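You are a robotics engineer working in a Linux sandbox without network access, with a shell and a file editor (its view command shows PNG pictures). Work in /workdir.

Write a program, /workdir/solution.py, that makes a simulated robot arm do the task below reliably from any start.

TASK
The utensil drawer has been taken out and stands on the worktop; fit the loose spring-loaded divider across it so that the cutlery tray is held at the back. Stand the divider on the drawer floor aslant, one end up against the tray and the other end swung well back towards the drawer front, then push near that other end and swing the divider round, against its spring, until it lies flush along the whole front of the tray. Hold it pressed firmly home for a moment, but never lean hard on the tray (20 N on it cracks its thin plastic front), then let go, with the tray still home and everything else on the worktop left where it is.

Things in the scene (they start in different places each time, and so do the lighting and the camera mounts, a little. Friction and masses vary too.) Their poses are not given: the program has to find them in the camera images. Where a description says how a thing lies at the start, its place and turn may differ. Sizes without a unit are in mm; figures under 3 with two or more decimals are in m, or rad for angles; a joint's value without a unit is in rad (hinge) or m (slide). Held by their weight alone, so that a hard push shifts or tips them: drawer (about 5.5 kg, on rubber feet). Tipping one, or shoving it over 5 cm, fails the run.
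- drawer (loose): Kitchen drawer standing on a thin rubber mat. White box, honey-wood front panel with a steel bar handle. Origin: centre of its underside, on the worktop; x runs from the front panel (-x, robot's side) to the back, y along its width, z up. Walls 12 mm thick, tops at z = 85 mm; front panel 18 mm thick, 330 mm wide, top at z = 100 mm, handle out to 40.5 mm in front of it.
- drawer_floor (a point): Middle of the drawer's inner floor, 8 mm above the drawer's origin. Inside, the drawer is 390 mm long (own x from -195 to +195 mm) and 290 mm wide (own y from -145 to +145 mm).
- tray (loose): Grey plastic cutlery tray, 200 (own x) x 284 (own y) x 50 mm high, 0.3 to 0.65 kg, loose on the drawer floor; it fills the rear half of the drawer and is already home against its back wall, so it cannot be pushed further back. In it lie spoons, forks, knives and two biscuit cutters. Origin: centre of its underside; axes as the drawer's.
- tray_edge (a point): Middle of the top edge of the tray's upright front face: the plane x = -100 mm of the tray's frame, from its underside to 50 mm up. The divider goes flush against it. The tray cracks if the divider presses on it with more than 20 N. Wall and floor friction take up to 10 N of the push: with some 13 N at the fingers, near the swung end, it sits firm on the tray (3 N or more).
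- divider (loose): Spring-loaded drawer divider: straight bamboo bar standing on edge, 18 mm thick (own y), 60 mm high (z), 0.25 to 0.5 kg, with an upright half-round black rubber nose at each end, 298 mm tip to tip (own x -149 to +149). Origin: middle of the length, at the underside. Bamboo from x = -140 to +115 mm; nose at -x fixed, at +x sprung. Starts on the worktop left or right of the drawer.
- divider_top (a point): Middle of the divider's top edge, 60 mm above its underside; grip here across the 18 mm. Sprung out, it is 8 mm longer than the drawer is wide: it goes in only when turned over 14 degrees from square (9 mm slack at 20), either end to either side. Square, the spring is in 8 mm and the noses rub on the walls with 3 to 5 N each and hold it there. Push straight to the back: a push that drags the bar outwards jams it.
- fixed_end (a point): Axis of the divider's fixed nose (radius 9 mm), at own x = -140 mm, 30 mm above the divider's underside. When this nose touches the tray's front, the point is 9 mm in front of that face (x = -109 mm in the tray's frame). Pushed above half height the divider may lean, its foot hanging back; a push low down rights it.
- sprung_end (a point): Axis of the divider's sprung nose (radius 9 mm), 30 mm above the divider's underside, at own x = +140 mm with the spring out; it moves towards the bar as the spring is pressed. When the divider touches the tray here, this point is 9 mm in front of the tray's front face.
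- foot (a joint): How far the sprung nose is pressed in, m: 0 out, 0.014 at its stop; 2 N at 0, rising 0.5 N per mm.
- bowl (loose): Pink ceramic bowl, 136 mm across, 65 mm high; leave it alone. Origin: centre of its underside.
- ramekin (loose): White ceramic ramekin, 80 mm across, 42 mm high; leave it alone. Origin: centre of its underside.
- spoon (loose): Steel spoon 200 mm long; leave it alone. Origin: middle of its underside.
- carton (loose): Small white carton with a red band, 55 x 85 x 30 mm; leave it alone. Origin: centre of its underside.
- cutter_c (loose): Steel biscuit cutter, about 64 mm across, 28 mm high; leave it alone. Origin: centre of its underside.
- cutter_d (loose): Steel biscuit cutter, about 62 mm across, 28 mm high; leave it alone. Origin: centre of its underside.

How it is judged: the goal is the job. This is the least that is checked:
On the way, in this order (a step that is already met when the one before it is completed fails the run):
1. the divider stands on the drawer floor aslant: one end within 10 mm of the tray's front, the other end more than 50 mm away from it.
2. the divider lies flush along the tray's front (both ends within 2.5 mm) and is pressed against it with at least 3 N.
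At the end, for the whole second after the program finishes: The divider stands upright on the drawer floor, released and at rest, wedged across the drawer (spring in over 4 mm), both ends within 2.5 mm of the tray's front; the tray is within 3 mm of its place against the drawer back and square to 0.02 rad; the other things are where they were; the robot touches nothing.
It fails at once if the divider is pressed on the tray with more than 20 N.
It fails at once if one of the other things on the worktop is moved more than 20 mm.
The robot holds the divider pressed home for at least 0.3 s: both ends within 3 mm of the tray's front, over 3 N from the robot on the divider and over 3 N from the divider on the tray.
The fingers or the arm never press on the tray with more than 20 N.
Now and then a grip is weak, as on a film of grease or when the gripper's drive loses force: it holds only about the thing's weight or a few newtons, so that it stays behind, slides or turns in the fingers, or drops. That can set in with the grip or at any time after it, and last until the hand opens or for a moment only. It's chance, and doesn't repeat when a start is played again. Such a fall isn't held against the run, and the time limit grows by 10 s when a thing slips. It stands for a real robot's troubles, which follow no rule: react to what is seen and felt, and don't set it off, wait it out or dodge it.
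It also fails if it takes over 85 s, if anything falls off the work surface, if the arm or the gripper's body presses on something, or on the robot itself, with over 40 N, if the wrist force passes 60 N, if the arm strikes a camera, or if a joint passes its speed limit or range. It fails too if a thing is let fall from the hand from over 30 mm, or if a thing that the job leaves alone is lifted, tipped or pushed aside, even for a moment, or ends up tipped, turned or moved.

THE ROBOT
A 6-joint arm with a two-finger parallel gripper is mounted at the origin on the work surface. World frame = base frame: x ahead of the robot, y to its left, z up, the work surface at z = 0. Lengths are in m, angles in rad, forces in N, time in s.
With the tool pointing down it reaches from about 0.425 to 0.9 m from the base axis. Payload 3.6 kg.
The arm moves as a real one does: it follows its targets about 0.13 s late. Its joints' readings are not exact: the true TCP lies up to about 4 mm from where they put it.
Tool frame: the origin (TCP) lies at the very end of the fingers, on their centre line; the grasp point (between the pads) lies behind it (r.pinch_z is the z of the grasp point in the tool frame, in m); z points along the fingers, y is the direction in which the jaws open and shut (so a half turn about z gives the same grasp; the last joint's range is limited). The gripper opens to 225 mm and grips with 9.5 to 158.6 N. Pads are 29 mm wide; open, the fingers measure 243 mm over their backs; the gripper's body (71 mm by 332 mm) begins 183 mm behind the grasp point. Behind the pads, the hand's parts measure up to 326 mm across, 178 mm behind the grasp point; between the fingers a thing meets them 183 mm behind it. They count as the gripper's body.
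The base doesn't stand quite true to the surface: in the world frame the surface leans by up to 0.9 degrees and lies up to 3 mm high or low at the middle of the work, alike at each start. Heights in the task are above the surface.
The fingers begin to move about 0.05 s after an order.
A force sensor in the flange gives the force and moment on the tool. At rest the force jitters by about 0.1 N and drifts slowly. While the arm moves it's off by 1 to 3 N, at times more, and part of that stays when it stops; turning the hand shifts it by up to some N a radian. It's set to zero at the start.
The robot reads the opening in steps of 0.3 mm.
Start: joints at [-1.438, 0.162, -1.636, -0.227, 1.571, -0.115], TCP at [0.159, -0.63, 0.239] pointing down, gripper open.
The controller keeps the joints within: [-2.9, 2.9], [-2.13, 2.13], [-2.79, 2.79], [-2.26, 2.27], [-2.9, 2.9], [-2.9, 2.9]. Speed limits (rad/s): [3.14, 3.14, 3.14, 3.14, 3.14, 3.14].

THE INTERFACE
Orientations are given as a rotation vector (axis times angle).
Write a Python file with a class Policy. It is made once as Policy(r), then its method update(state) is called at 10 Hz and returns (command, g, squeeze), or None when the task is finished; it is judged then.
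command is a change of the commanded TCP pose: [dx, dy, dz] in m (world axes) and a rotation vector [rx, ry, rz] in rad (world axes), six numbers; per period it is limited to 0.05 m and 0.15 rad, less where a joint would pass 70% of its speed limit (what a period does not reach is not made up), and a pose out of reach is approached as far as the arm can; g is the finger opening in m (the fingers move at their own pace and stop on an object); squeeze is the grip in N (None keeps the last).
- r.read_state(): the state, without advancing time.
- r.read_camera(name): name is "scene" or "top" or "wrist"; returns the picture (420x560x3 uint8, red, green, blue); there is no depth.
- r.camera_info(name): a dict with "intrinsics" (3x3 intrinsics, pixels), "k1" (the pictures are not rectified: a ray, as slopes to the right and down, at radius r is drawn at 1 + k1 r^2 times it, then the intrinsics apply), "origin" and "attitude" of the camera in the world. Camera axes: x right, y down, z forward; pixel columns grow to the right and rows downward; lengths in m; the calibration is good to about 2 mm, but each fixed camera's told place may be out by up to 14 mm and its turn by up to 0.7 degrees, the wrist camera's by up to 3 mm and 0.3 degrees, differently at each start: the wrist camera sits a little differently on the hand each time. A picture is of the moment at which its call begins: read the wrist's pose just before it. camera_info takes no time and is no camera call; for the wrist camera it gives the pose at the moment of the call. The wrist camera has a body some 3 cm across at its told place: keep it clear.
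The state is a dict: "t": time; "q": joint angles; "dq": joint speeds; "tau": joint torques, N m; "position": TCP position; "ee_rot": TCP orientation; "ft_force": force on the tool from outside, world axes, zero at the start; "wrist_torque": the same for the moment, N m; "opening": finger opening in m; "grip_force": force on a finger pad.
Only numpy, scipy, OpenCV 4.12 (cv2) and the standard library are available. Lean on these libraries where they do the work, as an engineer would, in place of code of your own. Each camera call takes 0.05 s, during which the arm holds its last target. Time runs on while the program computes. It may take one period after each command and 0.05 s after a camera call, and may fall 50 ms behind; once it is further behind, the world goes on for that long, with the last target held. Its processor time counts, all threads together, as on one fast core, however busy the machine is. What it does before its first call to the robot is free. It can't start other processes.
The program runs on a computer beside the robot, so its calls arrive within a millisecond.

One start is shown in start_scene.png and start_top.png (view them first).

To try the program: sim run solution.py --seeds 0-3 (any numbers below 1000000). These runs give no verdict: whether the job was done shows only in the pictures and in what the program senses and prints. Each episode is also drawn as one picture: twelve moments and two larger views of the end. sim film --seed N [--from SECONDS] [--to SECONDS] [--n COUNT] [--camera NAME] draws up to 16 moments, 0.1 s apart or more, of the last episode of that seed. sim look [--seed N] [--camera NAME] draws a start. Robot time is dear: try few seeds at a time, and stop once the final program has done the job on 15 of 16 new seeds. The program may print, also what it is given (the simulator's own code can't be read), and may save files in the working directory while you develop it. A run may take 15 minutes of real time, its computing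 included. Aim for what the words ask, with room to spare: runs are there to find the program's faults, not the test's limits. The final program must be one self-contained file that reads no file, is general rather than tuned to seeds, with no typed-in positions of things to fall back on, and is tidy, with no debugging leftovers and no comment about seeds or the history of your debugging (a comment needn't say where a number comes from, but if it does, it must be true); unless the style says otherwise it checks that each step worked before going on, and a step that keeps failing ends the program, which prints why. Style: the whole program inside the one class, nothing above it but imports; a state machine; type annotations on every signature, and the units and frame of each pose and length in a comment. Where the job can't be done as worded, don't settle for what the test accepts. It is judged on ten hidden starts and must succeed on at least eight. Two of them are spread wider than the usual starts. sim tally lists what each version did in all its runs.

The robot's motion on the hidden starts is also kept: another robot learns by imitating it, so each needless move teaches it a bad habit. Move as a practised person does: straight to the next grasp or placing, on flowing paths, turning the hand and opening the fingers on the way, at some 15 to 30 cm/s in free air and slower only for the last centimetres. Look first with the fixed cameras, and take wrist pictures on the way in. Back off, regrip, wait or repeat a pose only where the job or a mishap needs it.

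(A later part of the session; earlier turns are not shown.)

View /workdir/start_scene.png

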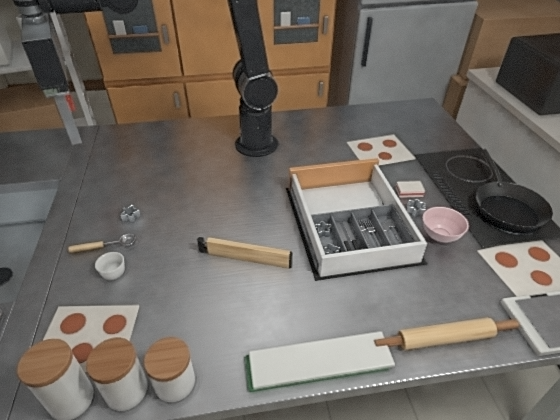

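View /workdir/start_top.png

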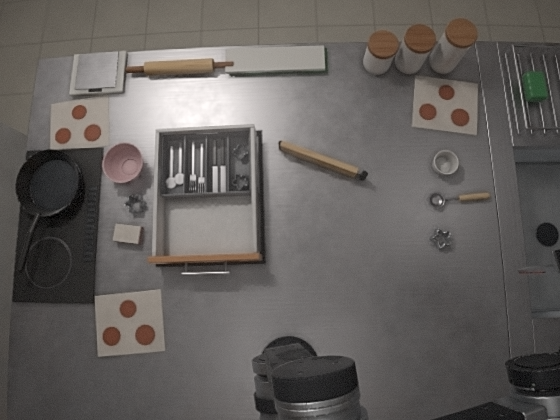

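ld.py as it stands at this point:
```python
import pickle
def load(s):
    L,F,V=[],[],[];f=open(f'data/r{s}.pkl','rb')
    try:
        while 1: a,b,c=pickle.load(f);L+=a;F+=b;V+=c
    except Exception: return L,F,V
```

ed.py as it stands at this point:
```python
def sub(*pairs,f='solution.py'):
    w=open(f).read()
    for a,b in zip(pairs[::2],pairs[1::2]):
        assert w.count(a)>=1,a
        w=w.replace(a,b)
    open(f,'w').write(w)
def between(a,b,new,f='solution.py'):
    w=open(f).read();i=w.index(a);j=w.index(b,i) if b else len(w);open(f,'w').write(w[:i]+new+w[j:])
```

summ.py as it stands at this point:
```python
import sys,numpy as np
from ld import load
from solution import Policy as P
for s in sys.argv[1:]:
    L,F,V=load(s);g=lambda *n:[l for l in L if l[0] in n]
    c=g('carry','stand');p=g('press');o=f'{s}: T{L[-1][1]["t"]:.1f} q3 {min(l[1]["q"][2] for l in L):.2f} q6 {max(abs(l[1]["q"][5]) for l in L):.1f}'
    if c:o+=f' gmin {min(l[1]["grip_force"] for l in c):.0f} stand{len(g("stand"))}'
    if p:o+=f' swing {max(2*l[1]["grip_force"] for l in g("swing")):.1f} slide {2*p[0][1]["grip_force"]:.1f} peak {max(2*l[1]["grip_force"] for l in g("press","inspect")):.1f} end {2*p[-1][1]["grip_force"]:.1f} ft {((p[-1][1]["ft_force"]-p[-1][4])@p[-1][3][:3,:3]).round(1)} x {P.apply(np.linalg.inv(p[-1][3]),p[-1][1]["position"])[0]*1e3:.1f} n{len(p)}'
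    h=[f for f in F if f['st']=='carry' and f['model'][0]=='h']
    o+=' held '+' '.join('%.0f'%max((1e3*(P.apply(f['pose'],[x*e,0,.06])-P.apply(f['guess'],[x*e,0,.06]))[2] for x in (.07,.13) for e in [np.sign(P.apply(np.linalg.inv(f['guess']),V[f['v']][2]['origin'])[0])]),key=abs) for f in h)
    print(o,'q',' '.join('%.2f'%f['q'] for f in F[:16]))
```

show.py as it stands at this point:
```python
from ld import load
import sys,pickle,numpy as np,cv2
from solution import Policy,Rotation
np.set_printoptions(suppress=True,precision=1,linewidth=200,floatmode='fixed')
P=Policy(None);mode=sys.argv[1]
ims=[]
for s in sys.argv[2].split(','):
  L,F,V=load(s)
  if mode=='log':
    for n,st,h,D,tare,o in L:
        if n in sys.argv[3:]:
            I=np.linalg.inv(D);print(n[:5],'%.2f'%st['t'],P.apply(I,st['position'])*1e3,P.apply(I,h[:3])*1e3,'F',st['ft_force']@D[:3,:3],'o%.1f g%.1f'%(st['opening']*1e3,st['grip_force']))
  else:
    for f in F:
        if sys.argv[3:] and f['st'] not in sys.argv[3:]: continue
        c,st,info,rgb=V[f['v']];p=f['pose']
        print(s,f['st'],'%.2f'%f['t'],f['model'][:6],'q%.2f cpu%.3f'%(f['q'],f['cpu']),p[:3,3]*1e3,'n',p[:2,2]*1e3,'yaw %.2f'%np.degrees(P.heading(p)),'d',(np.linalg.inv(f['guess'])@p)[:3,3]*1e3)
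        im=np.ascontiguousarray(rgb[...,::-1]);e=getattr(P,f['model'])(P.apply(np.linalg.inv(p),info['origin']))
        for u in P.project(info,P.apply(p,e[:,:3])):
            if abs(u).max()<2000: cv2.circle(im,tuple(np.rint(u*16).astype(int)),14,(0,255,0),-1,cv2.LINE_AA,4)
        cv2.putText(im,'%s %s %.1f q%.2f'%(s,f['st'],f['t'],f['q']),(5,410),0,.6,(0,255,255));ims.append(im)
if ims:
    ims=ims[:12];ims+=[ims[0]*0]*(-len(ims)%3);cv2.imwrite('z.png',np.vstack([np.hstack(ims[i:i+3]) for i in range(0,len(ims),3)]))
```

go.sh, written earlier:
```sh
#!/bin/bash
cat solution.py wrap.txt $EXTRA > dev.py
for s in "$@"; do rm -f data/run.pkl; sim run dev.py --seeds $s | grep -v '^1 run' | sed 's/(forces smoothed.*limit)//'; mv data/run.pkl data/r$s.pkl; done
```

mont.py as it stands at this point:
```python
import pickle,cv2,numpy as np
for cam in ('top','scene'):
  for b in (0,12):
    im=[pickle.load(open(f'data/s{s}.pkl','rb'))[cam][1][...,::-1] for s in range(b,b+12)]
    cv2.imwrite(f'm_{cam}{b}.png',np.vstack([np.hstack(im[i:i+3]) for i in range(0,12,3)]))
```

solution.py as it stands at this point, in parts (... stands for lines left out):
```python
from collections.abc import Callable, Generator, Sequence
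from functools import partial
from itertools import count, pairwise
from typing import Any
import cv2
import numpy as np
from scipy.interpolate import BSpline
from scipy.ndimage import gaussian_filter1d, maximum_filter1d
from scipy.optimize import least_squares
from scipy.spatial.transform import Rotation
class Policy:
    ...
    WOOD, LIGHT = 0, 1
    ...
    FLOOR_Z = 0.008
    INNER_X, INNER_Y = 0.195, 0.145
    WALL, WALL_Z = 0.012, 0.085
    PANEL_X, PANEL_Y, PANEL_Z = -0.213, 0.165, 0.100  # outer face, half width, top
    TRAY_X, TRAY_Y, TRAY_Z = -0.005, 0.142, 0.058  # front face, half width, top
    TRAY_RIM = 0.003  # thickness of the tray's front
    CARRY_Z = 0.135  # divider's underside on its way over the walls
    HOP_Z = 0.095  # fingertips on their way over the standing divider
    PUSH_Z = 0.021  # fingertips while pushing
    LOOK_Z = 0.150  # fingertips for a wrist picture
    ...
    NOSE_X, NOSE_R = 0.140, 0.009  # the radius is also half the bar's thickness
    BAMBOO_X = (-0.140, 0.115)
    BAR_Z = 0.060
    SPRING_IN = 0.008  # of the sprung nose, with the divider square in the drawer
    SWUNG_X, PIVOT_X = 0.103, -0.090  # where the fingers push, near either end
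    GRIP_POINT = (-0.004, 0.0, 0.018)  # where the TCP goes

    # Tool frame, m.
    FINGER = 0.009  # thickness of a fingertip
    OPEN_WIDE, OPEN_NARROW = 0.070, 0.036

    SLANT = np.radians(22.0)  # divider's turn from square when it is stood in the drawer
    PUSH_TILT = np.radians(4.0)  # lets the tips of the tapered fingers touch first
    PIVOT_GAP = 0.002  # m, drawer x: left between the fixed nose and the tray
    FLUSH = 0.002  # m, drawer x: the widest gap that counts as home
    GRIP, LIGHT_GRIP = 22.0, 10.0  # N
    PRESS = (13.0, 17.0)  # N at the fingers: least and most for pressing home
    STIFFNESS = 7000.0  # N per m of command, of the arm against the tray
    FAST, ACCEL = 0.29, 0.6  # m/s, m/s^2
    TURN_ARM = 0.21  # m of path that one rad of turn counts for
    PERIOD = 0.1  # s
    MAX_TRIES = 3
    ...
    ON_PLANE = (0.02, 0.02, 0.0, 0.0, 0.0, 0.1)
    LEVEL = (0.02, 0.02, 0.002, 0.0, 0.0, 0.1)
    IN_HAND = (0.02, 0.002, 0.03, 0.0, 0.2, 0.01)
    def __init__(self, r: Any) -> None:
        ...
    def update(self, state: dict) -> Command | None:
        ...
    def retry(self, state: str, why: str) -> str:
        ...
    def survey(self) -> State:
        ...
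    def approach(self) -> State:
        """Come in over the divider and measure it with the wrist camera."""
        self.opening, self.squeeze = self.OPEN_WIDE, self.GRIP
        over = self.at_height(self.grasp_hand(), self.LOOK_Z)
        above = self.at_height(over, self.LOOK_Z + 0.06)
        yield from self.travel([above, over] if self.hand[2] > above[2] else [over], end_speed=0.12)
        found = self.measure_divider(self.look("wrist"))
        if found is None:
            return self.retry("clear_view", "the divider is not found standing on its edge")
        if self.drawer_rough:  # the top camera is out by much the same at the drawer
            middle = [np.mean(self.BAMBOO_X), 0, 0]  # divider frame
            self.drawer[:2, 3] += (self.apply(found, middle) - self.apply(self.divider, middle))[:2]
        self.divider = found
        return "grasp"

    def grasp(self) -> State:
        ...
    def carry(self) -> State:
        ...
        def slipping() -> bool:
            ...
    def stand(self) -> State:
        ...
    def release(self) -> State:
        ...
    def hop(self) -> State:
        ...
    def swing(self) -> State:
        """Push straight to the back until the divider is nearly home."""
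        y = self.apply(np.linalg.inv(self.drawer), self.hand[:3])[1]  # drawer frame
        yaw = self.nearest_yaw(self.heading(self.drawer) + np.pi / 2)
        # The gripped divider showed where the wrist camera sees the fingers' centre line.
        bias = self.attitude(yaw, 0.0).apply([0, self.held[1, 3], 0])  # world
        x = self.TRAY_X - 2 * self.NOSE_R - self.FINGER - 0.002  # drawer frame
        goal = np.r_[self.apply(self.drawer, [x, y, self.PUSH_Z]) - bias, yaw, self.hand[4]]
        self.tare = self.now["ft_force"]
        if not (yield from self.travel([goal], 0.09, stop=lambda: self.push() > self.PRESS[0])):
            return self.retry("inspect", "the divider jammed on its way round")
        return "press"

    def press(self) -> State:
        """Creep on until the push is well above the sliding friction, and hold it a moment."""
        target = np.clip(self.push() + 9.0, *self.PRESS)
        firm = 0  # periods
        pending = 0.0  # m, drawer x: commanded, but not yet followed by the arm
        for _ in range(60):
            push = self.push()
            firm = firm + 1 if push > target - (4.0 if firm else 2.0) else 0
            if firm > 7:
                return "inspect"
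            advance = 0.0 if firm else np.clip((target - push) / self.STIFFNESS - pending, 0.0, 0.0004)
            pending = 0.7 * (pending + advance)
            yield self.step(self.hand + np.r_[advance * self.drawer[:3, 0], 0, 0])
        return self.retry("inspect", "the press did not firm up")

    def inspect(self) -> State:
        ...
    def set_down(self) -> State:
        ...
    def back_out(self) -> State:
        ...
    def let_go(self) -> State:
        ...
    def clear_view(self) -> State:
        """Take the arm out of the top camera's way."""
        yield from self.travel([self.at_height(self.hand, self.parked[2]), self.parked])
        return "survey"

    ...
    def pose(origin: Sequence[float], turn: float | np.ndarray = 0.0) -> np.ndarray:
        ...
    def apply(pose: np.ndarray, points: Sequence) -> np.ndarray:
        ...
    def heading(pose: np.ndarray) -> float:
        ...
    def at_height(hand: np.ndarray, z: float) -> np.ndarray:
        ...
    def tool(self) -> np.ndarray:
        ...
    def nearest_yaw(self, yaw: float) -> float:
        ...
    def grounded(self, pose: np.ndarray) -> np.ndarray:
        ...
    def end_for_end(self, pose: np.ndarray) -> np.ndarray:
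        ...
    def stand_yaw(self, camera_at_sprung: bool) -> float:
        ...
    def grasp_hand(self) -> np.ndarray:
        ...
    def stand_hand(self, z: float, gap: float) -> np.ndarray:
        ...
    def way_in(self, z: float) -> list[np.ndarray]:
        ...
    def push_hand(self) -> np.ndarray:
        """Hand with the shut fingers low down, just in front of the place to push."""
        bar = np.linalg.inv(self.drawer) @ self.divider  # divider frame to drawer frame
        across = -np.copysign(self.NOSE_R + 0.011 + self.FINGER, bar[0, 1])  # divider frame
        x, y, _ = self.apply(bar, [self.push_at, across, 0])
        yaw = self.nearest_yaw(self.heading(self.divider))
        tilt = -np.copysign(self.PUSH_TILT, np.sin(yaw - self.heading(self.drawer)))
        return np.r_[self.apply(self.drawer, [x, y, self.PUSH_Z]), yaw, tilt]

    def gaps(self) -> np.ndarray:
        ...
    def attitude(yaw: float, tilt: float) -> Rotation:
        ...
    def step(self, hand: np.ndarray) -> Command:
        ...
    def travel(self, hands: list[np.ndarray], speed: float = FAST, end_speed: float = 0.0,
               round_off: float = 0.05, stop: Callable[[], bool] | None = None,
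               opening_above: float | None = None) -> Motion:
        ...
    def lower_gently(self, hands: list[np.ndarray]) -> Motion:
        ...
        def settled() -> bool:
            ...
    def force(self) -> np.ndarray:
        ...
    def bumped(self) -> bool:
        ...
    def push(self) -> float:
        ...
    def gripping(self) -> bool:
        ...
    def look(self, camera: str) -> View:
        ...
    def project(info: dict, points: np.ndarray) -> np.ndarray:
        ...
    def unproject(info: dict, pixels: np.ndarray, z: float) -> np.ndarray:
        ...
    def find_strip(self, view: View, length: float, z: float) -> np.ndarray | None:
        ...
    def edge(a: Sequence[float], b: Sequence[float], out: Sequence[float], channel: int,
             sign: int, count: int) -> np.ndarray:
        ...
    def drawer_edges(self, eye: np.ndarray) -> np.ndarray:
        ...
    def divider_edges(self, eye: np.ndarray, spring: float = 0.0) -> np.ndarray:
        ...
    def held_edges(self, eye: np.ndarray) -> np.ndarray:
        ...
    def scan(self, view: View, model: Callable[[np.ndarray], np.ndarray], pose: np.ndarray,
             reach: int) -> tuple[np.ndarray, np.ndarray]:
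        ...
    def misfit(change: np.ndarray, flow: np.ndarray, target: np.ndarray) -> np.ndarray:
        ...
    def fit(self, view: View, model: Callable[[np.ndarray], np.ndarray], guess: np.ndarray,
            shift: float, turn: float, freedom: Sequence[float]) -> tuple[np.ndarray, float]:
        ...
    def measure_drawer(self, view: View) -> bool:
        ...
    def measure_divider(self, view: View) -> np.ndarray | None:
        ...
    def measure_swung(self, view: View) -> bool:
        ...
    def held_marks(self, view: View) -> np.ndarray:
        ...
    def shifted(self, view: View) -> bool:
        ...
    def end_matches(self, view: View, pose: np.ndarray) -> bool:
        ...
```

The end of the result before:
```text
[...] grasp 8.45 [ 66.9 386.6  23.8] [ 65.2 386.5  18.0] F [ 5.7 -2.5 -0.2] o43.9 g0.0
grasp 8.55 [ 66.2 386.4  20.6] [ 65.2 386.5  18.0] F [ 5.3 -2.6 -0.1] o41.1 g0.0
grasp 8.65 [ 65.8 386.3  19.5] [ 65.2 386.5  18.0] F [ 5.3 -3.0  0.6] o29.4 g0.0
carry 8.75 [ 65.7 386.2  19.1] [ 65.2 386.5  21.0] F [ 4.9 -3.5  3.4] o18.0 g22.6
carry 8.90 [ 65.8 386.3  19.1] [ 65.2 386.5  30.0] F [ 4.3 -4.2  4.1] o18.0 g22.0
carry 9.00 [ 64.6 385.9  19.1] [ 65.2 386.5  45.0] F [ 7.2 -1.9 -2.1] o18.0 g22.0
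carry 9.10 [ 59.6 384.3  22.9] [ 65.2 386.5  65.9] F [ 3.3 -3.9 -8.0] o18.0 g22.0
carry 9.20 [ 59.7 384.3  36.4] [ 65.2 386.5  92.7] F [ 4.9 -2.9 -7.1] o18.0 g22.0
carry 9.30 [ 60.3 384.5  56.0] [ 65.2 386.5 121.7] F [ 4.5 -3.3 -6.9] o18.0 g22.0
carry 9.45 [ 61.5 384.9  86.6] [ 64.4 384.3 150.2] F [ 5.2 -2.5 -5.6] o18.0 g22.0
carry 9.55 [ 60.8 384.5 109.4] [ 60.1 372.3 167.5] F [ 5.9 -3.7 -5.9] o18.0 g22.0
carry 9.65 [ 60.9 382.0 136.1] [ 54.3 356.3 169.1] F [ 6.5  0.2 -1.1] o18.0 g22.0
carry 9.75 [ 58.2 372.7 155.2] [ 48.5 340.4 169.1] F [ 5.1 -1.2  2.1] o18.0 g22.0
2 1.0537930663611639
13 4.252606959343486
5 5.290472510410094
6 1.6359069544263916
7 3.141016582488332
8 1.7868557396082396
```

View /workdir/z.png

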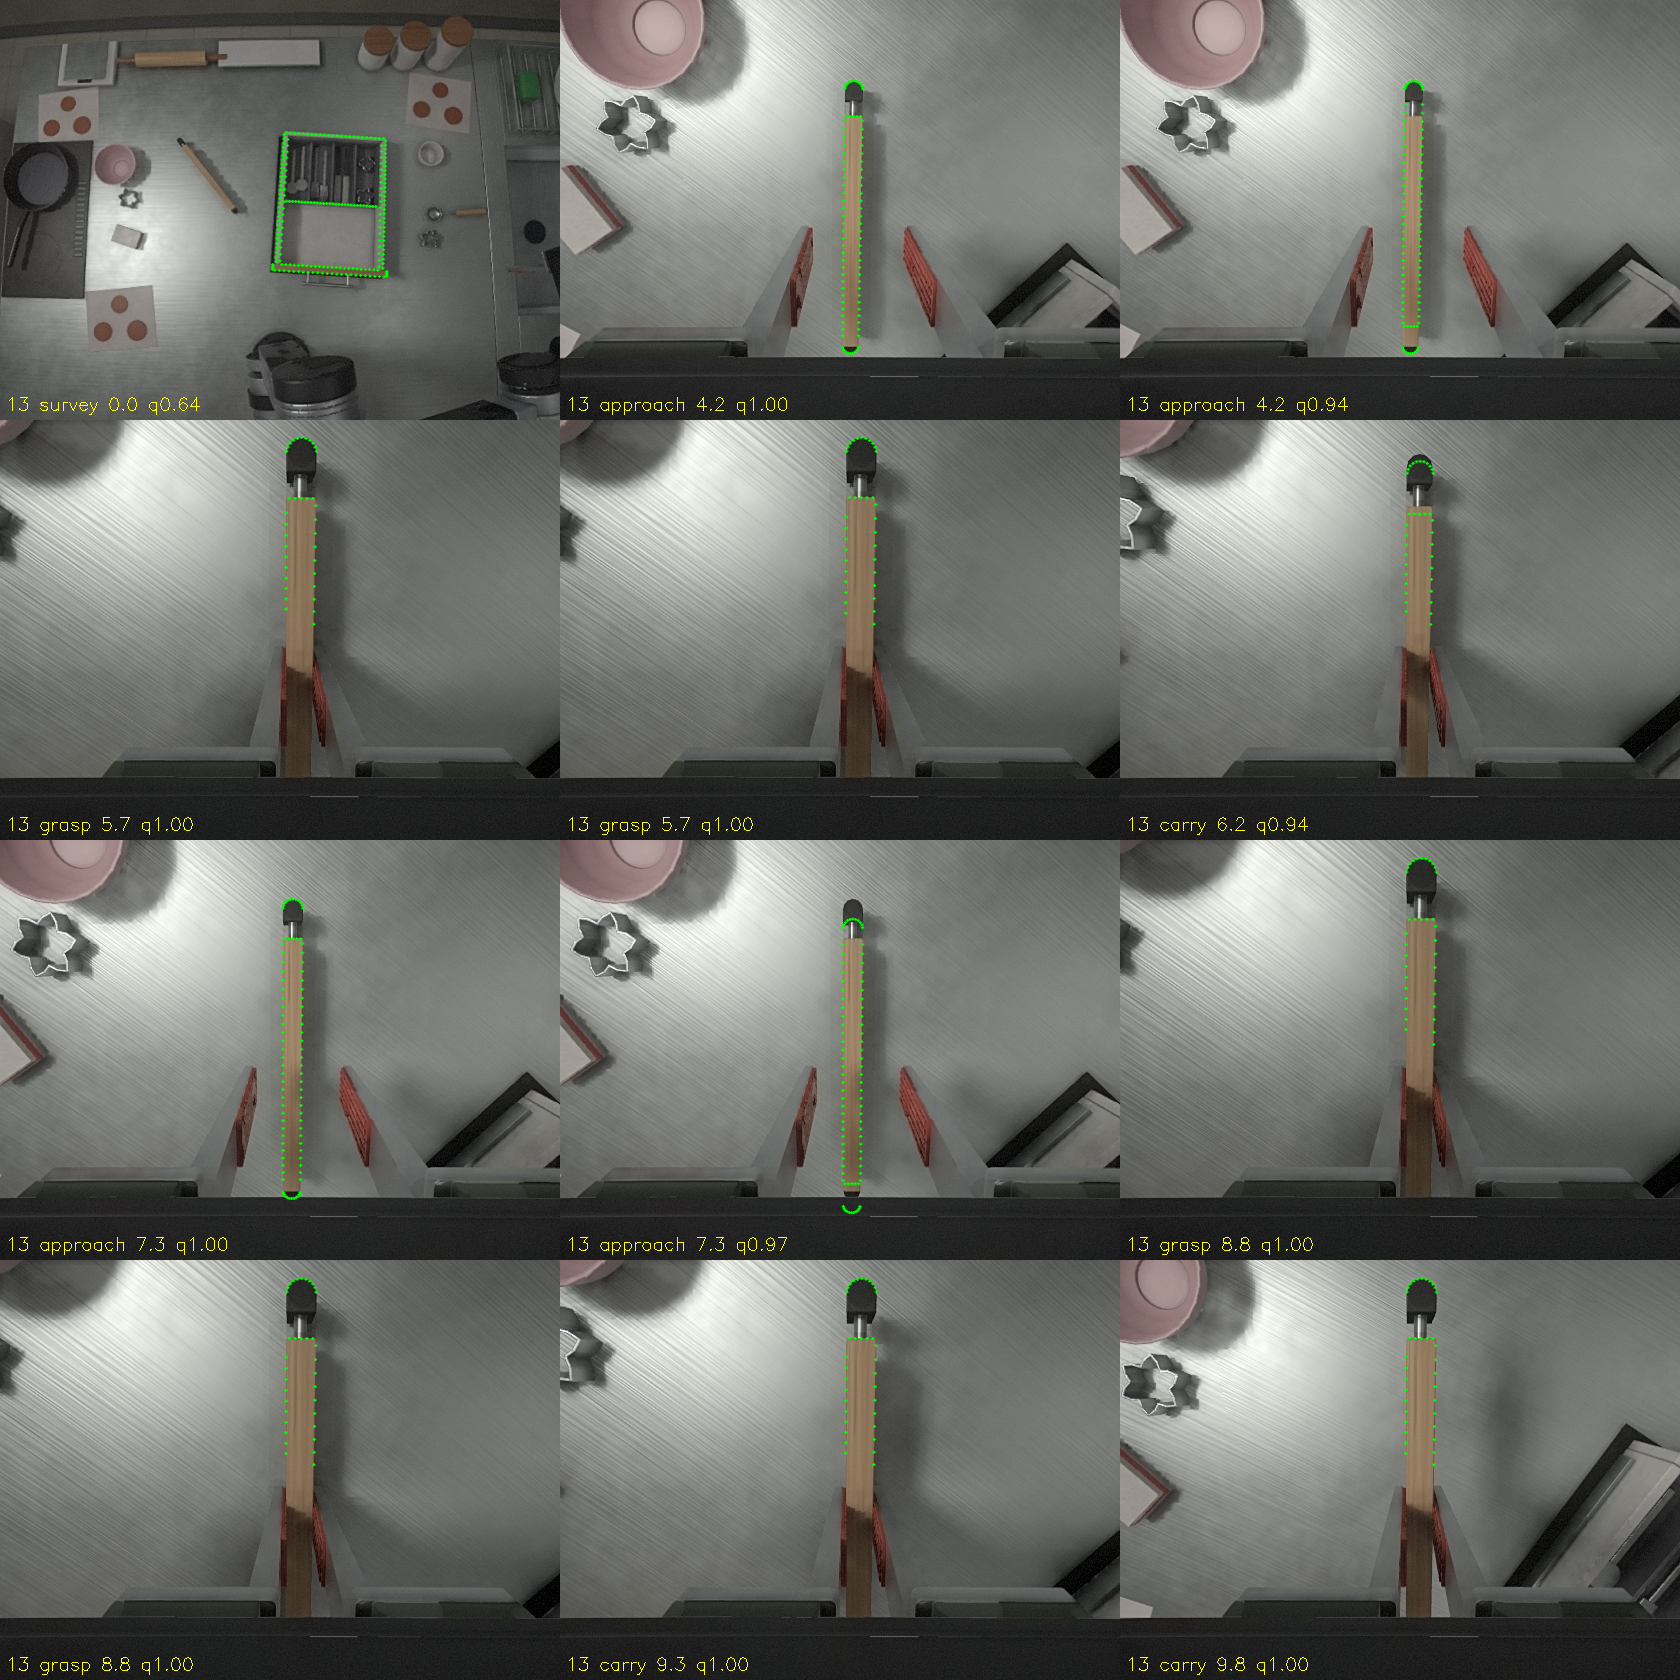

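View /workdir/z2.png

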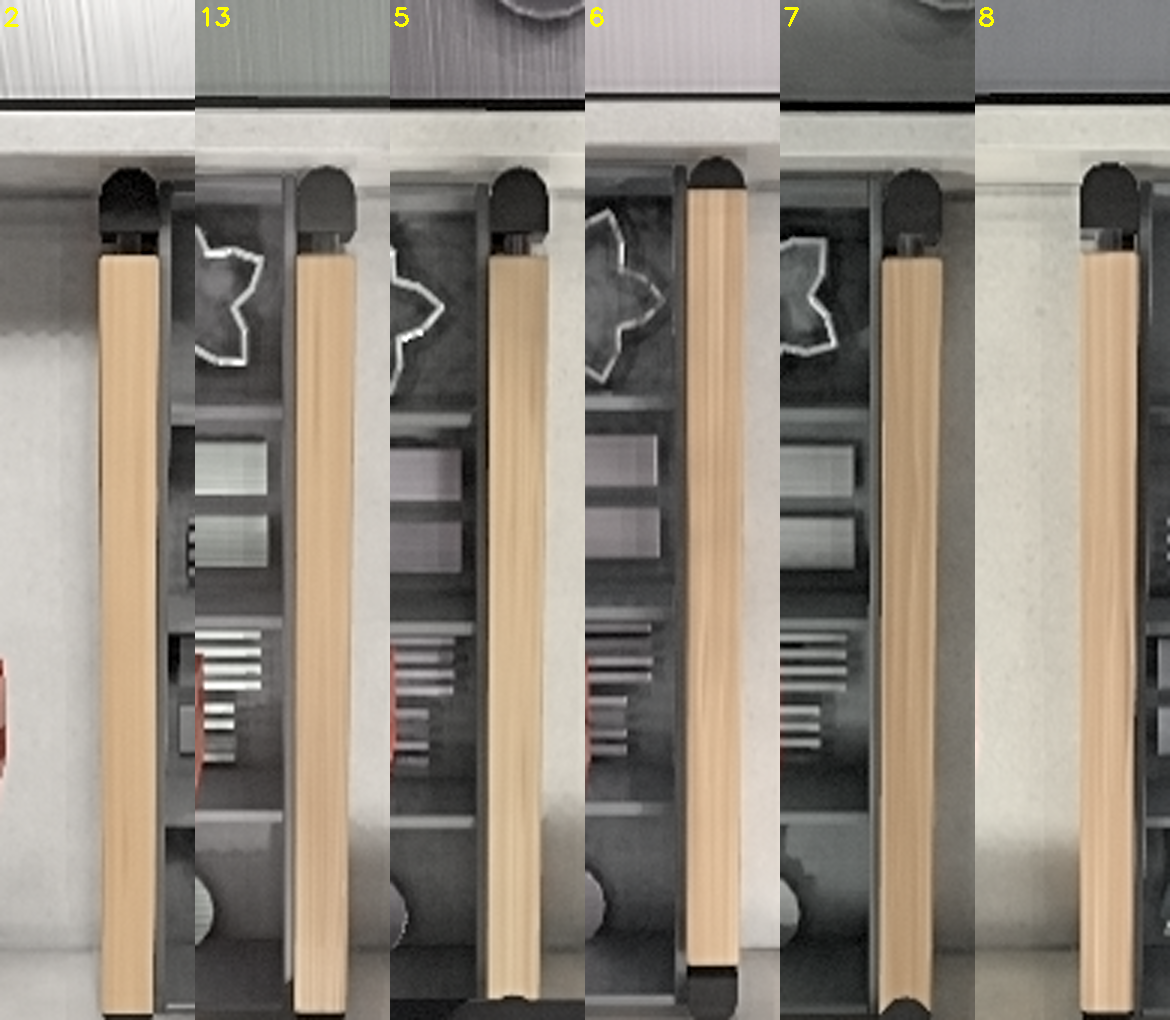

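```bash
cd /workdir; cat > off3.py <<'E'
from ld import *;from solution import *;import sys
np.set_printoptions(suppress=True,precision=1,linewidth=200)
P=Policy(None);inv=np.linalg.inv
def view(v): return v[2],cv2.transform(v[3].astype('f4'),np.array([[1,0,-1],[1/3]*3]))
rim=lambda e:P.edge([-.002,-.14,.058],[-.002,.14,.058],[1,0,0],1,-1,60)
for s in sys.argv[1:]:
    L,F,V=load(s);g=lambda st,m:[f for f in F if f['st']==st and f['model'][:2]==m][-1]
    D=g('carry','dr')['pose'];I=g('inspect','dr');r=g('release','he');B=g('inspect','di')
    P.drawer=D;P.divider=r['pose'];g0=P.gaps()[0]*1e3
    D2,q=P.fit(view(V[r['v']]),P.drawer_edges,D,.006,.01,P.LEVEL);P.drawer=D2;g1=P.gaps()[0]*1e3
    P.drawer=I['pose'];P.divider=B['pose'];a=P.gaps()*1e3
    P.drawer,q2=P.fit(view(V[I['v']]),rim,I['pose'],0,0,(.002,0,0,0,0,.01))
    w=[l for l in L if l[0]=='swing'][-1];p=[l for l in L if l[0]=='press'][-1]
    print(s,'z%.1f'%(D[2,3]*1e3),'contact %.1f'%((P.apply(inv(D),p[1]['position'])-P.apply(inv(D),w[2][:3]))[0]*1e3),'rel',(inv(D)@D2)[:3,3]*1e3,'%.2f'%q,'insp',(inv(D)@I['pose'])[:3,3]*1e3,'pivot %.1f %.1f'%(g0,g1),'bar y %.1f'%((inv(D2)@r['pose'])[1,3]*1e3),'gaps',a,P.gaps()*1e3,'%.2f'%q2)
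E
python3 off3.py 2 13 5 6 7 8
cat > off4.py <<'E'
import pickle;from solution import *
class Rb:
    def camera_info(s,n): return s.d[n][0]
    def read_camera(s,n): return s.d[n][1]
r=Rb()
for s in range(24):
    r.d=pickle.load(open(f'data/s{s}.pkl','rb'));P=Policy(r);list(P.survey());print(s,P.drawer[:2,3].round(3),round(P.heading(P.drawer),2),P.divider[:2,3].round(3),round(P.drawer[:3,1]@P.drawer[:3,3],2),'r push %.3f'%np.hypot(*P.apply(P.drawer,[-.135,-P.side*.085,0])[:2]))
E
python3 off4.py
```

```text
2 z-0.4 contact 1.1 rel [ 0.2 -0.2  0.5] 0.81 insp [ 0.  -0.1  0.1] pivot 0.2 0.2 bar y 0.5 gaps [1.4 1.2] [-2.6 -3. ] 0.91
13 z-1.0 contact 4.3 rel [0.6 1.3 0.6] 0.66 insp [ 0.5 -0.5 -0. ] pivot -0.5 -0.7 bar y -1.7 gaps [0.7 0.3] [-3.5 -3.5] 0.93
5 z-2.9 contact 5.3 rel [0.5 0.1 0.9] 0.82 insp [ 1.  -0.5  0.2] pivot 1.7 2.2 bar y -0.6 gaps [0.3 0.1] [-3.2 -3.2] 0.95
6 z1.8 contact 1.6 rel [0.7 0.2 0.9] 0.83 insp [ 0.1  0.1 -0.2] pivot 0.7 1.0 bar y -0.1 gaps [0.5 1.3] [-3.7 -2.8] 0.98
7 z-0.3 contact 3.1 rel [0.4 0.  0.8] 0.75 insp [ 0.3  0.1 -0.4] pivot 0.7 1.2 bar y 0.0 gaps [0.7 0.6] [-2.9 -3.2] 0.93
8 z0.4 contact 1.8 rel [0.6 0.1 1.2] 0.92 insp [0.8 0.9 1. ] pivot 0.8 0.9 bar y -0.8 gaps [1.7 1. ] [-2.4 -2.8] 0.95
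0 [0.567 0.262] -0.15 [ 0.513 -0.097] 0.35 r push 0.578
1 [ 0.479 -0.216] 0.13 [0.506 0.225] -0.28 r push 0.478
2 [0.53 0.2 ] -0.12 [ 0.602 -0.238] 0.26 r push 0.506
3 [ 0.513 -0.205] 0.02 [0.58  0.169] -0.22 r push 0.479
4 [0.583 0.262] -0.13 [ 0.519 -0.219] 0.34 r push 0.587
5 [ 0.486 -0.237] -0.08 [0.567 0.271] -0.2 r push 0.465
6 [0.509 0.119] -0.03 [ 0.533 -0.26 ] 0.14 r push 0.430
7 [ 0.537 -0.265] -0.09 [0.589 0.313] -0.22 r push 0.520
8 [0.594 0.133] 0.08 [ 0.535 -0.228] 0.08 r push 0.497
9 [ 0.542 -0.239] 0.07 [0.524 0.099] -0.28 r push 0.531
10 [0.584 0.155] -0.11 [ 0.549 -0.12 ] 0.22 r push 0.525
11 [0.457 0.271] -0.13 [ 0.524 -0.252] 0.33 r push 0.501
12 [ 0.575 -0.143] -0.11 [0.528 0.331] -0.08 r push 0.481
13 [ 0.493 -0.151] -0.07 [0.591 0.234] -0.11 r push 0.418
14 [ 0.51  -0.074] 0.12 [0.532 0.311] -0.13 r push 0.423
15 [0.518 0.27 ] -0.13 [ 0.571 -0.111] 0.34 r push 0.543
16 [ 0.596 -0.184] -0.05 [0.496 0.287] -0.15 r push 0.526
17 [0.516 0.113] -0.04 [ 0.568 -0.146] 0.13 r push 0.435
18 [ 0.582 -0.226] -0.13 [0.488 0.124] -0.15 r push 0.526
19 [ 0.575 -0.173] -0.13 [0.685 0.153] -0.1 r push 0.493
20 [ 0.551 -0.282] 0.01 [0.539 0.091] -0.29 r push 0.556
21 [0.586 0.169] -0.13 [ 0.519 -0.206] 0.24 r push 0.536
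22 [ 0.535 -0.263] 0.03 [0.513 0.106] -0.28 r push 0.535
23 [0.586 0.128] -0.13 [ 0.491 -0.176] 0.2 r push 0.517
```

```bash
cd /workdir; python3 - <<'E'
from ed import *
sub("PIVOT_GAP = 0.002 ","PIVOT_GAP = 0.0025 ","FLUSH = 0.002 ","FLUSH = 0.0022 ","self.FINGER - 0.002 ","self.FINGER - 0.003 ","self.push() + 9.0","self.push() + 8.5",
"- bias, yaw, self.hand[4]]","- bias, yaw, self.push_tilt(yaw)]",
'''        tilt = -np.copysign(self.PUSH_TILT, np.sin(yaw - self.heading(self.drawer)))
        return np.r_[self.apply(self.drawer, [x, y, self.PUSH_Z]), yaw, tilt]
''','''        point = self.apply(self.drawer, [x, y, self.PUSH_Z])  # world
        # Leaning draws the wrist towards the base, so close to it the hand starts more upright.
        lean = np.interp(np.hypot(*point[:2]), [0.38, 0.42], [0.0, 1.0])
        return np.r_[point, yaw, lean * self.push_tilt(yaw)]

    def push_tilt(self, yaw: float) -> float:
        """Tilt (rad) that points the fingertips to the drawer's back, for a hand's yaw (rad, world)."""
        return -np.copysign(self.PUSH_TILT, np.sin(yaw - self.heading(self.drawer)))

    def halfway(self, goal: np.ndarray) -> np.ndarray:
        """Hand half way to the goal and at its height, bowed out to keep clear of the base."""
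        middle = self.at_height((self.hand + goal) / 2, goal[2])
        middle[:2] *= max(1.0, self.CLEAR_RADIUS / np.hypot(*middle[:2]))
        return middle
''',"    PERIOD =","    CLEAR_RADIUS = 0.46  # m, world: kept from the base axis on long moves\n    PERIOD =",
'''        yield from self.travel([above, over] if self.hand[2] > above[2] else [over], end_speed=0.12)
''','''        if self.hand[2] > above[2]:
            yield from self.travel([self.halfway(above), above, over], end_speed=0.12, round_off=0.12)
        else:
            yield from self.travel([over])
''',"self.parked[2]), self.parked])","self.parked[2]), self.halfway(self.parked), self.parked])")
E
cat > inj1.txt <<'E'
Policy.PIVOT_GAP=0.007
E
cat > inj2.txt <<'E'
_Q=Policy
class Policy(_Q):
    k=0
    def update(s,st):
        c=super().update(st)
        if s.running.__name__=='carry':
            s.k+=1
            if s.k==KK: c=(c[0],OO,c[2])
        return c
E
sed 's/KK/13/;s/OO/0.0183/' inj2.txt > inj3.txt;  sed 's/KK/19/;s/OO/0.0183/' inj2.txt > inj4.txt
(EXTRA=inj1.txt ./go.sh 9; EXTRA=inj3.txt ./go.sh 7;  EXTRA=inj4.txt ./go.sh 6) | grep -v printed; python3 summ.py 9 7 6; python3 off3.py 9
```

```text
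seed 9: ran (23.75 s)
  peaks : {'wrist_N': 26.12, 'joint_speed': 0.46}
    Trying again: the divider is not flush with the tray.
    The divider is home: its ends are 0.0 and 0.8 mm from the tray.
seed 9 drawn, picture: /workdir/pics/film_50_9.png
seed 7: ran (19.7 s)
  peaks : {'wrist_N': 18.11, 'joint_speed': 0.27}
    The divider is home: its ends are 0.6 and 0.7 mm from the tray.
seed 7 drawn, picture: /workdir/pics/film_51_7.png
seed 6: ran (16.4 s)
  peaks : {'wrist_N': 21.59, 'joint_speed': 0.33}
    The divider is home: its ends are 0.3 and 1.1 mm from the tray.
seed 6 drawn, picture: /workdir/pics/film_52_6.png
9: T22.4 q3 -2.49 q6 2.4 gmin 22 stand16 swing 7.0 slide 6.7 peak 21.2 end 21.2 ft [-21.5   4.6  14.2] x -34.0 n42 held -3 -2 -0 5 -2 1 2 q 0.73 0.91 0.69 1.00 1.00 1.00 0.94 1.00 0.91 0.97 1.00 0.91 0.89 0.94 0.95 1.00
7: T18.4 q3 -2.46 q6 1.4 gmin 22 stand18 swing 6.1 slide 5.9 peak 15.1 end 15.1 ft [-15.7  -3.9   9.5] x -31.3 n23 held 3 2 2 2 3 2 2 q 0.63 0.91 0.99 0.97 1.00 1.00 1.00 1.00 1.00 1.00 1.00 1.00 0.87 0.86 0.78 0.99
6: T15.1 q3 -2.66 q6 1.9 gmin 22 stand17 swing 6.6 slide 6.1 peak 16.8 end 16.8 ft [-15.9   4.7  11.2] x -31.1 n19 held -2 -3 -3 -3 -3 q 0.89 1.00 0.86 1.00 1.00 1.00 1.00 1.00 1.00 1.00 0.79 1.00 0.77 0.99
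9 z-0.2 contact 2.7 rel [ 0.  -0.3  0.7] 0.74 insp [-1.4  1.4  0.1] pivot 7.1 7.4 bar y -0.8 gaps [0.  0.8] [-3.  -2.6] 0.98
```

```bash
cd /workdir; python3 show.py log 9 press | awk '{print}' | cut -c1-110 | sed -n '8,20p;24,38p'; sed 's/KK/13/;s/OO/0.0195/' inj2.txt > inj3.txt;  sed 's/KK/19/;s/OO/0.0195/' inj2.txt > inj4.txt
(EXTRA=inj3.txt ./go.sh 7;  EXTRA=inj4.txt ./go.sh 6) | grep -v printed; python3 summ.py 7 6
```

```text
press 14.35 [-36.3 -88.6  21.8] [-33.6 -85.5  21.0] F [-12.8  -5.1  -1.0] o0.3 g3.4
press 14.45 [-35.9 -88.6  21.8] [-33.3 -85.5  21.0] F [-12.8  -5.9  -0.4] o0.3 g3.3
press 14.55 [-35.6 -88.6  21.8] [-32.9 -85.5  21.0] F [-12.7  -5.2   0.2] o0.3 g3.4
press 14.65 [-35.2 -88.6  21.8] [-32.5 -85.5  21.0] F [-12.9  -5.7  -0.2] o0.3 g3.3
press 14.75 [-34.8 -88.6  21.8] [-32.1 -85.5  21.0] F [-13.1  -5.8   0.2] o0.3 g3.3
press 14.85 [-34.5 -88.6  21.8] [-32.0 -85.5  21.0] F [-14.9  -4.9   1.6] o0.3 g4.3
press 14.95 [-34.3 -88.6  21.8] [-32.0 -85.5  21.0] F [-17.7  -4.6   4.0] o0.3 g5.7
press 15.05 [-34.2 -88.6  21.7] [-32.0 -85.5  21.0] F [-19.2  -4.0   5.7] o0.3 g6.4
press 15.15 [-34.2 -88.7  21.7] [-32.0 -85.5  21.0] F [-19.3  -3.7   5.7] o0.3 g6.4
press 15.25 [-34.2 -88.7  21.7] [-31.9 -85.5  21.0] F [-19.4  -3.7   5.5] o0.3 g6.5
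press 15.35 [-34.2 -88.7  21.7] [-31.9 -85.5  21.0] F [-19.7  -3.6   5.6] o0.3 g6.5
press 15.45 [-34.2 -88.7  21.7] [-31.8 -85.5  21.0] F [-19.4  -3.1   5.2] o0.3 g6.5
press 15.55 [-34.2 -88.7  21.7] [-31.7 -85.5  21.0] F [-19.8  -3.1   5.0] o0.3 g6.6
press 15.95 [-34.2 -88.7  21.8] [-31.7 -85.5  21.0] F [-20.1  -2.7   4.7] o0.3 g6.7
press 16.05 [-34.2 -88.7  21.7] [-31.7 -85.5  21.0] F [-20.1  -2.9   4.9] o0.3 g6.7
press 16.15 [-34.2 -88.7  21.7] [-31.7 -85.5  21.0] F [-20.1  -2.8   4.8] o0.3 g6.7
press 16.25 [-34.2 -88.7  21.7] [-31.7 -85.5  21.0] F [-19.8  -2.5   4.9] o0.3 g6.7
press 19.50 [-40.8  85.8  20.6] [-36.4  85.0  21.0] F [-6.1  2.2  0.1] o0.3 g0.0
press 19.60 [-38.8  85.5  20.7] [-36.0  85.0  21.0] F [-9.2  5.0 -0.1] o0.3 g1.1
press 19.70 [-37.6  85.4  20.9] [-35.6  85.0  21.0] F [-8.6  4.7 -2.0] o0.3 g1.0
press 19.80 [-36.7  85.0  21.1] [-35.2  85.0  21.0] F [-8.6  3.9 -2.0] o0.3 g1.0
press 19.90 [-36.0  84.8  21.3] [-34.8  85.0  21.0] F [-8.7  3.4 -2.8] o0.3 g1.0
press 20.00 [-35.3  84.6  21.5] [-34.4  85.0  21.0] F [-9.2  4.0 -2.9] o0.3 g1.0
press 20.10 [-34.7  84.5  21.7] [-34.0  85.0  21.0] F [-9.2  3.8 -3.1] o0.3 g1.1
press 20.20 [-34.3  84.5  21.7] [-33.6  85.0  21.0] F [-11.5   4.3  -1.6] o0.3 g2.2
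press 20.30 [-34.1  84.5  21.6] [-33.6  85.0  21.0] F [-20.9   5.9   6.0] o0.3 g6.9
press 20.40 [-34.1  84.5  21.6] [-33.6  85.0  21.0] F [-27.7   7.0  12.6] o0.3 g10.1
press 20.50 [-34.1  84.5  21.5] [-33.6  85.0  21.0] F [-28.5   7.1  13.3] o0.3 g10.5
seed 7: ran (23.15 s)
  peaks : {'wrist_N': 15.71, 'joint_speed': 0.27}
    Trying again: the divider slipped in the fingers.
    The divider is home: its ends are 0.4 and 0.7 mm from the tray.
seed 7 drawn, picture: /workdir/pics/film_53_7.png
seed 6: ran (29.85 s)
  peaks : {'wrist_N': 6.16, 'joint_speed': 0.27}
    Trying again: the divider slipped in the fingers.
    Trying again: the divider is not found standing on its edge.
    Trying again: the divider is not found standing on its edge.
    Trying again: the divider is not found standing on its edge.
    Giving up: the divider is not found standing on its edge.
seed 6 drawn, picture: /workdir/pics/film_54_6.png
7: T21.8 q3 -2.46 q6 1.4 gmin 0 stand17 swing 6.1 slide 5.9 peak 13.2 end 13.2 ft [-13.6  -2.7   6.9] x -31.2 n24 held 3 2 -3 -3 -3 -3 -4 -3 q 0.63 0.91 0.99 0.97 1.00 1.00 1.00 0.96 0.93 0.86 1.00 1.00 1.00 0.97 1.00 1.00
6: T28.5 q3 -2.29 q6 1.3 gmin 0 stand0 held -2 -3 -3 -58 q 0.89 1.00 0.86 1.00 1.00 1.00 1.00 1.00 0.71 0.72 0.43 0.46 0.88 0.50 0.45 0.87
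```

View /workdir/pics/film_54_6.png

```bash
cd /workdir; python3 show.py fit 6 approach survey
```

View /workdir/z.png

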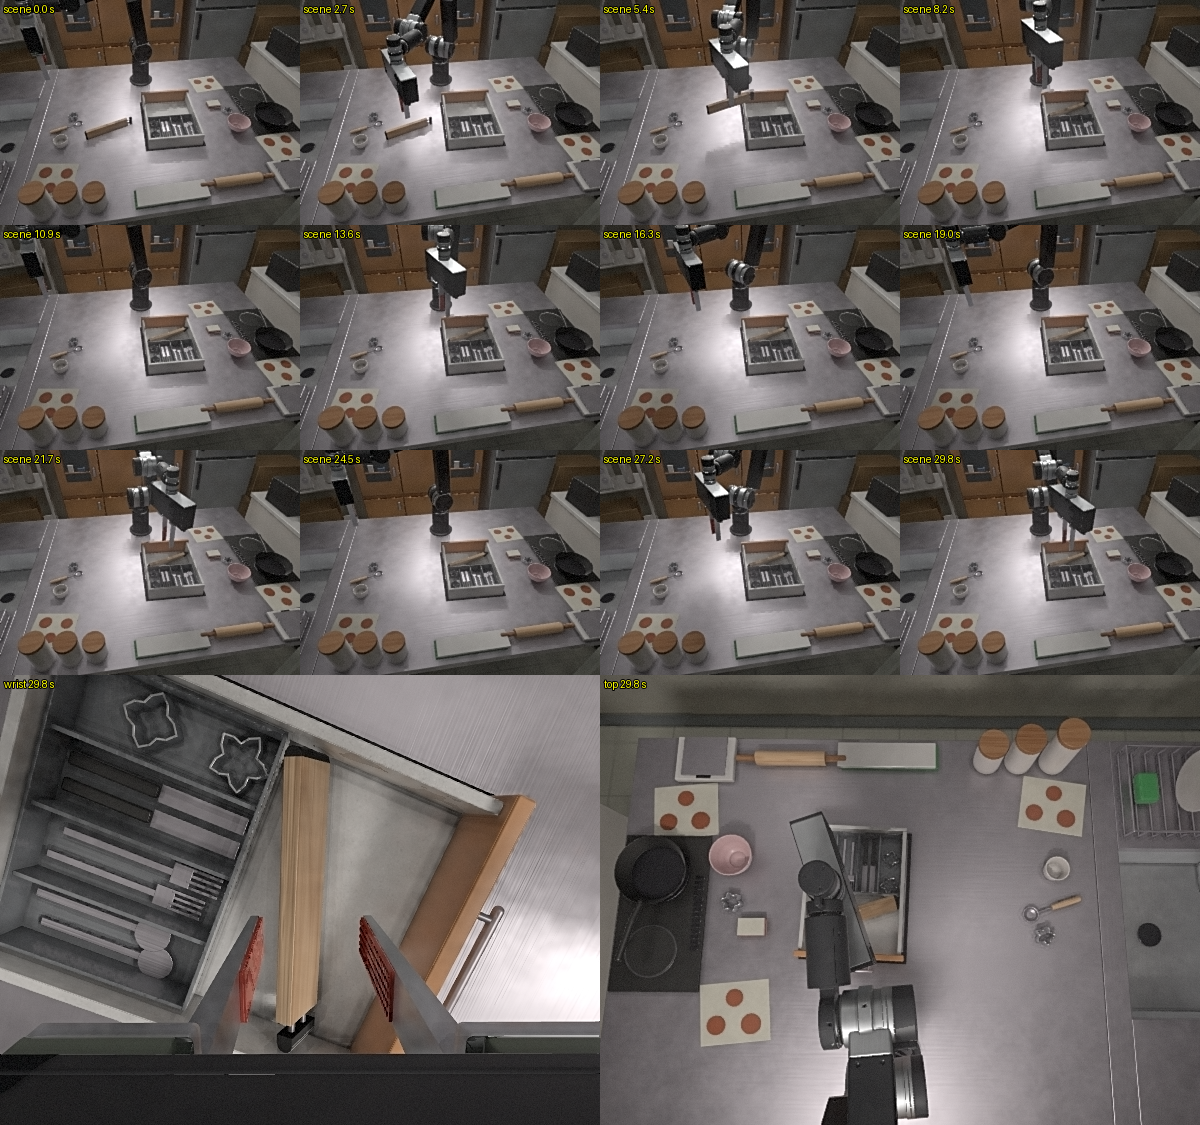

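```text
6 survey 0.00 drawer q0.89 cpu0.016 [508.9 119.2   0.0] n [0.0 0.0] yaw -1.81 d [0.6 1.3 0.0]
6 approach 2.45 divide q1.00 cpu0.016 [ 530.5 -255.9    0.0] n [0.0 0.0] yaw 107.65 d [5.2 1.1 0.0]
6 approach 2.45 divide q0.86 cpu0.016 [ 538.2 -280.0    0.0] n [0.0 0.0] yaw -72.39 d [-4.9 -1.7  0.0]
6 approach 7.10 divide q0.43 cpu0.012 [457.1  94.9   9.4] n [0.0 0.0] yaw 107.04 d [  3.9 -19.1   0.0]
6 approach 7.10 divide q0.46 cpu0.016 [454.5 103.6   9.4] n [0.0 0.0] yaw -72.94 d [-37.9  19.6   0.0]
6 survey 10.85 drawer q0.88 cpu0.016 [509.1 119.3   0.0] n [0.0 0.0] yaw -1.75 d [0.8 1.4 0.0]
6 approach 14.30 divide q0.50 cpu0.016 [447.8 124.8   8.0] n [0.0 0.0] yaw 106.96 d [ -1.2 -17.3   0.0]
6 approach 14.30 divide q0.45 cpu0.012 [454.4 103.4   8.0] n [0.0 0.0] yaw -73.01 d [-1.5 16.3  0.0]
6 survey 17.95 drawer q0.87 cpu0.020 [509.1 119.2   0.0] n [0.0 0.0] yaw -1.73 d [0.8 1.3 0.0]
6 approach 21.40 divide q0.50 cpu0.019 [447.8 124.8   8.0] n [0.0 0.0] yaw 106.97 d [ -1.1 -17.3   0.0]
6 approach 21.40 divide q0.45 cpu0.012 [454.4 103.4   8.0] n [0.0 0.0] yaw -73.01 d [-1.5 16.3  0.0]
6 survey 25.05 drawer q0.89 cpu0.020 [509.1 119.3   0.0] n [0.0 0.0] yaw -1.75 d [0.8 1.3 0.0]
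6 approach 28.50 divide q0.51 cpu0.019 [447.8 124.9   8.0] n [0.0 0.0] yaw 106.96 d [ -1.0 -17.4   0.0]
6 approach 28.50 divide q0.45 cpu0.012 [454.4 103.4   8.0] n [0.0 0.0] yaw -72.99 d [-1.6 16.5  0.0]
```

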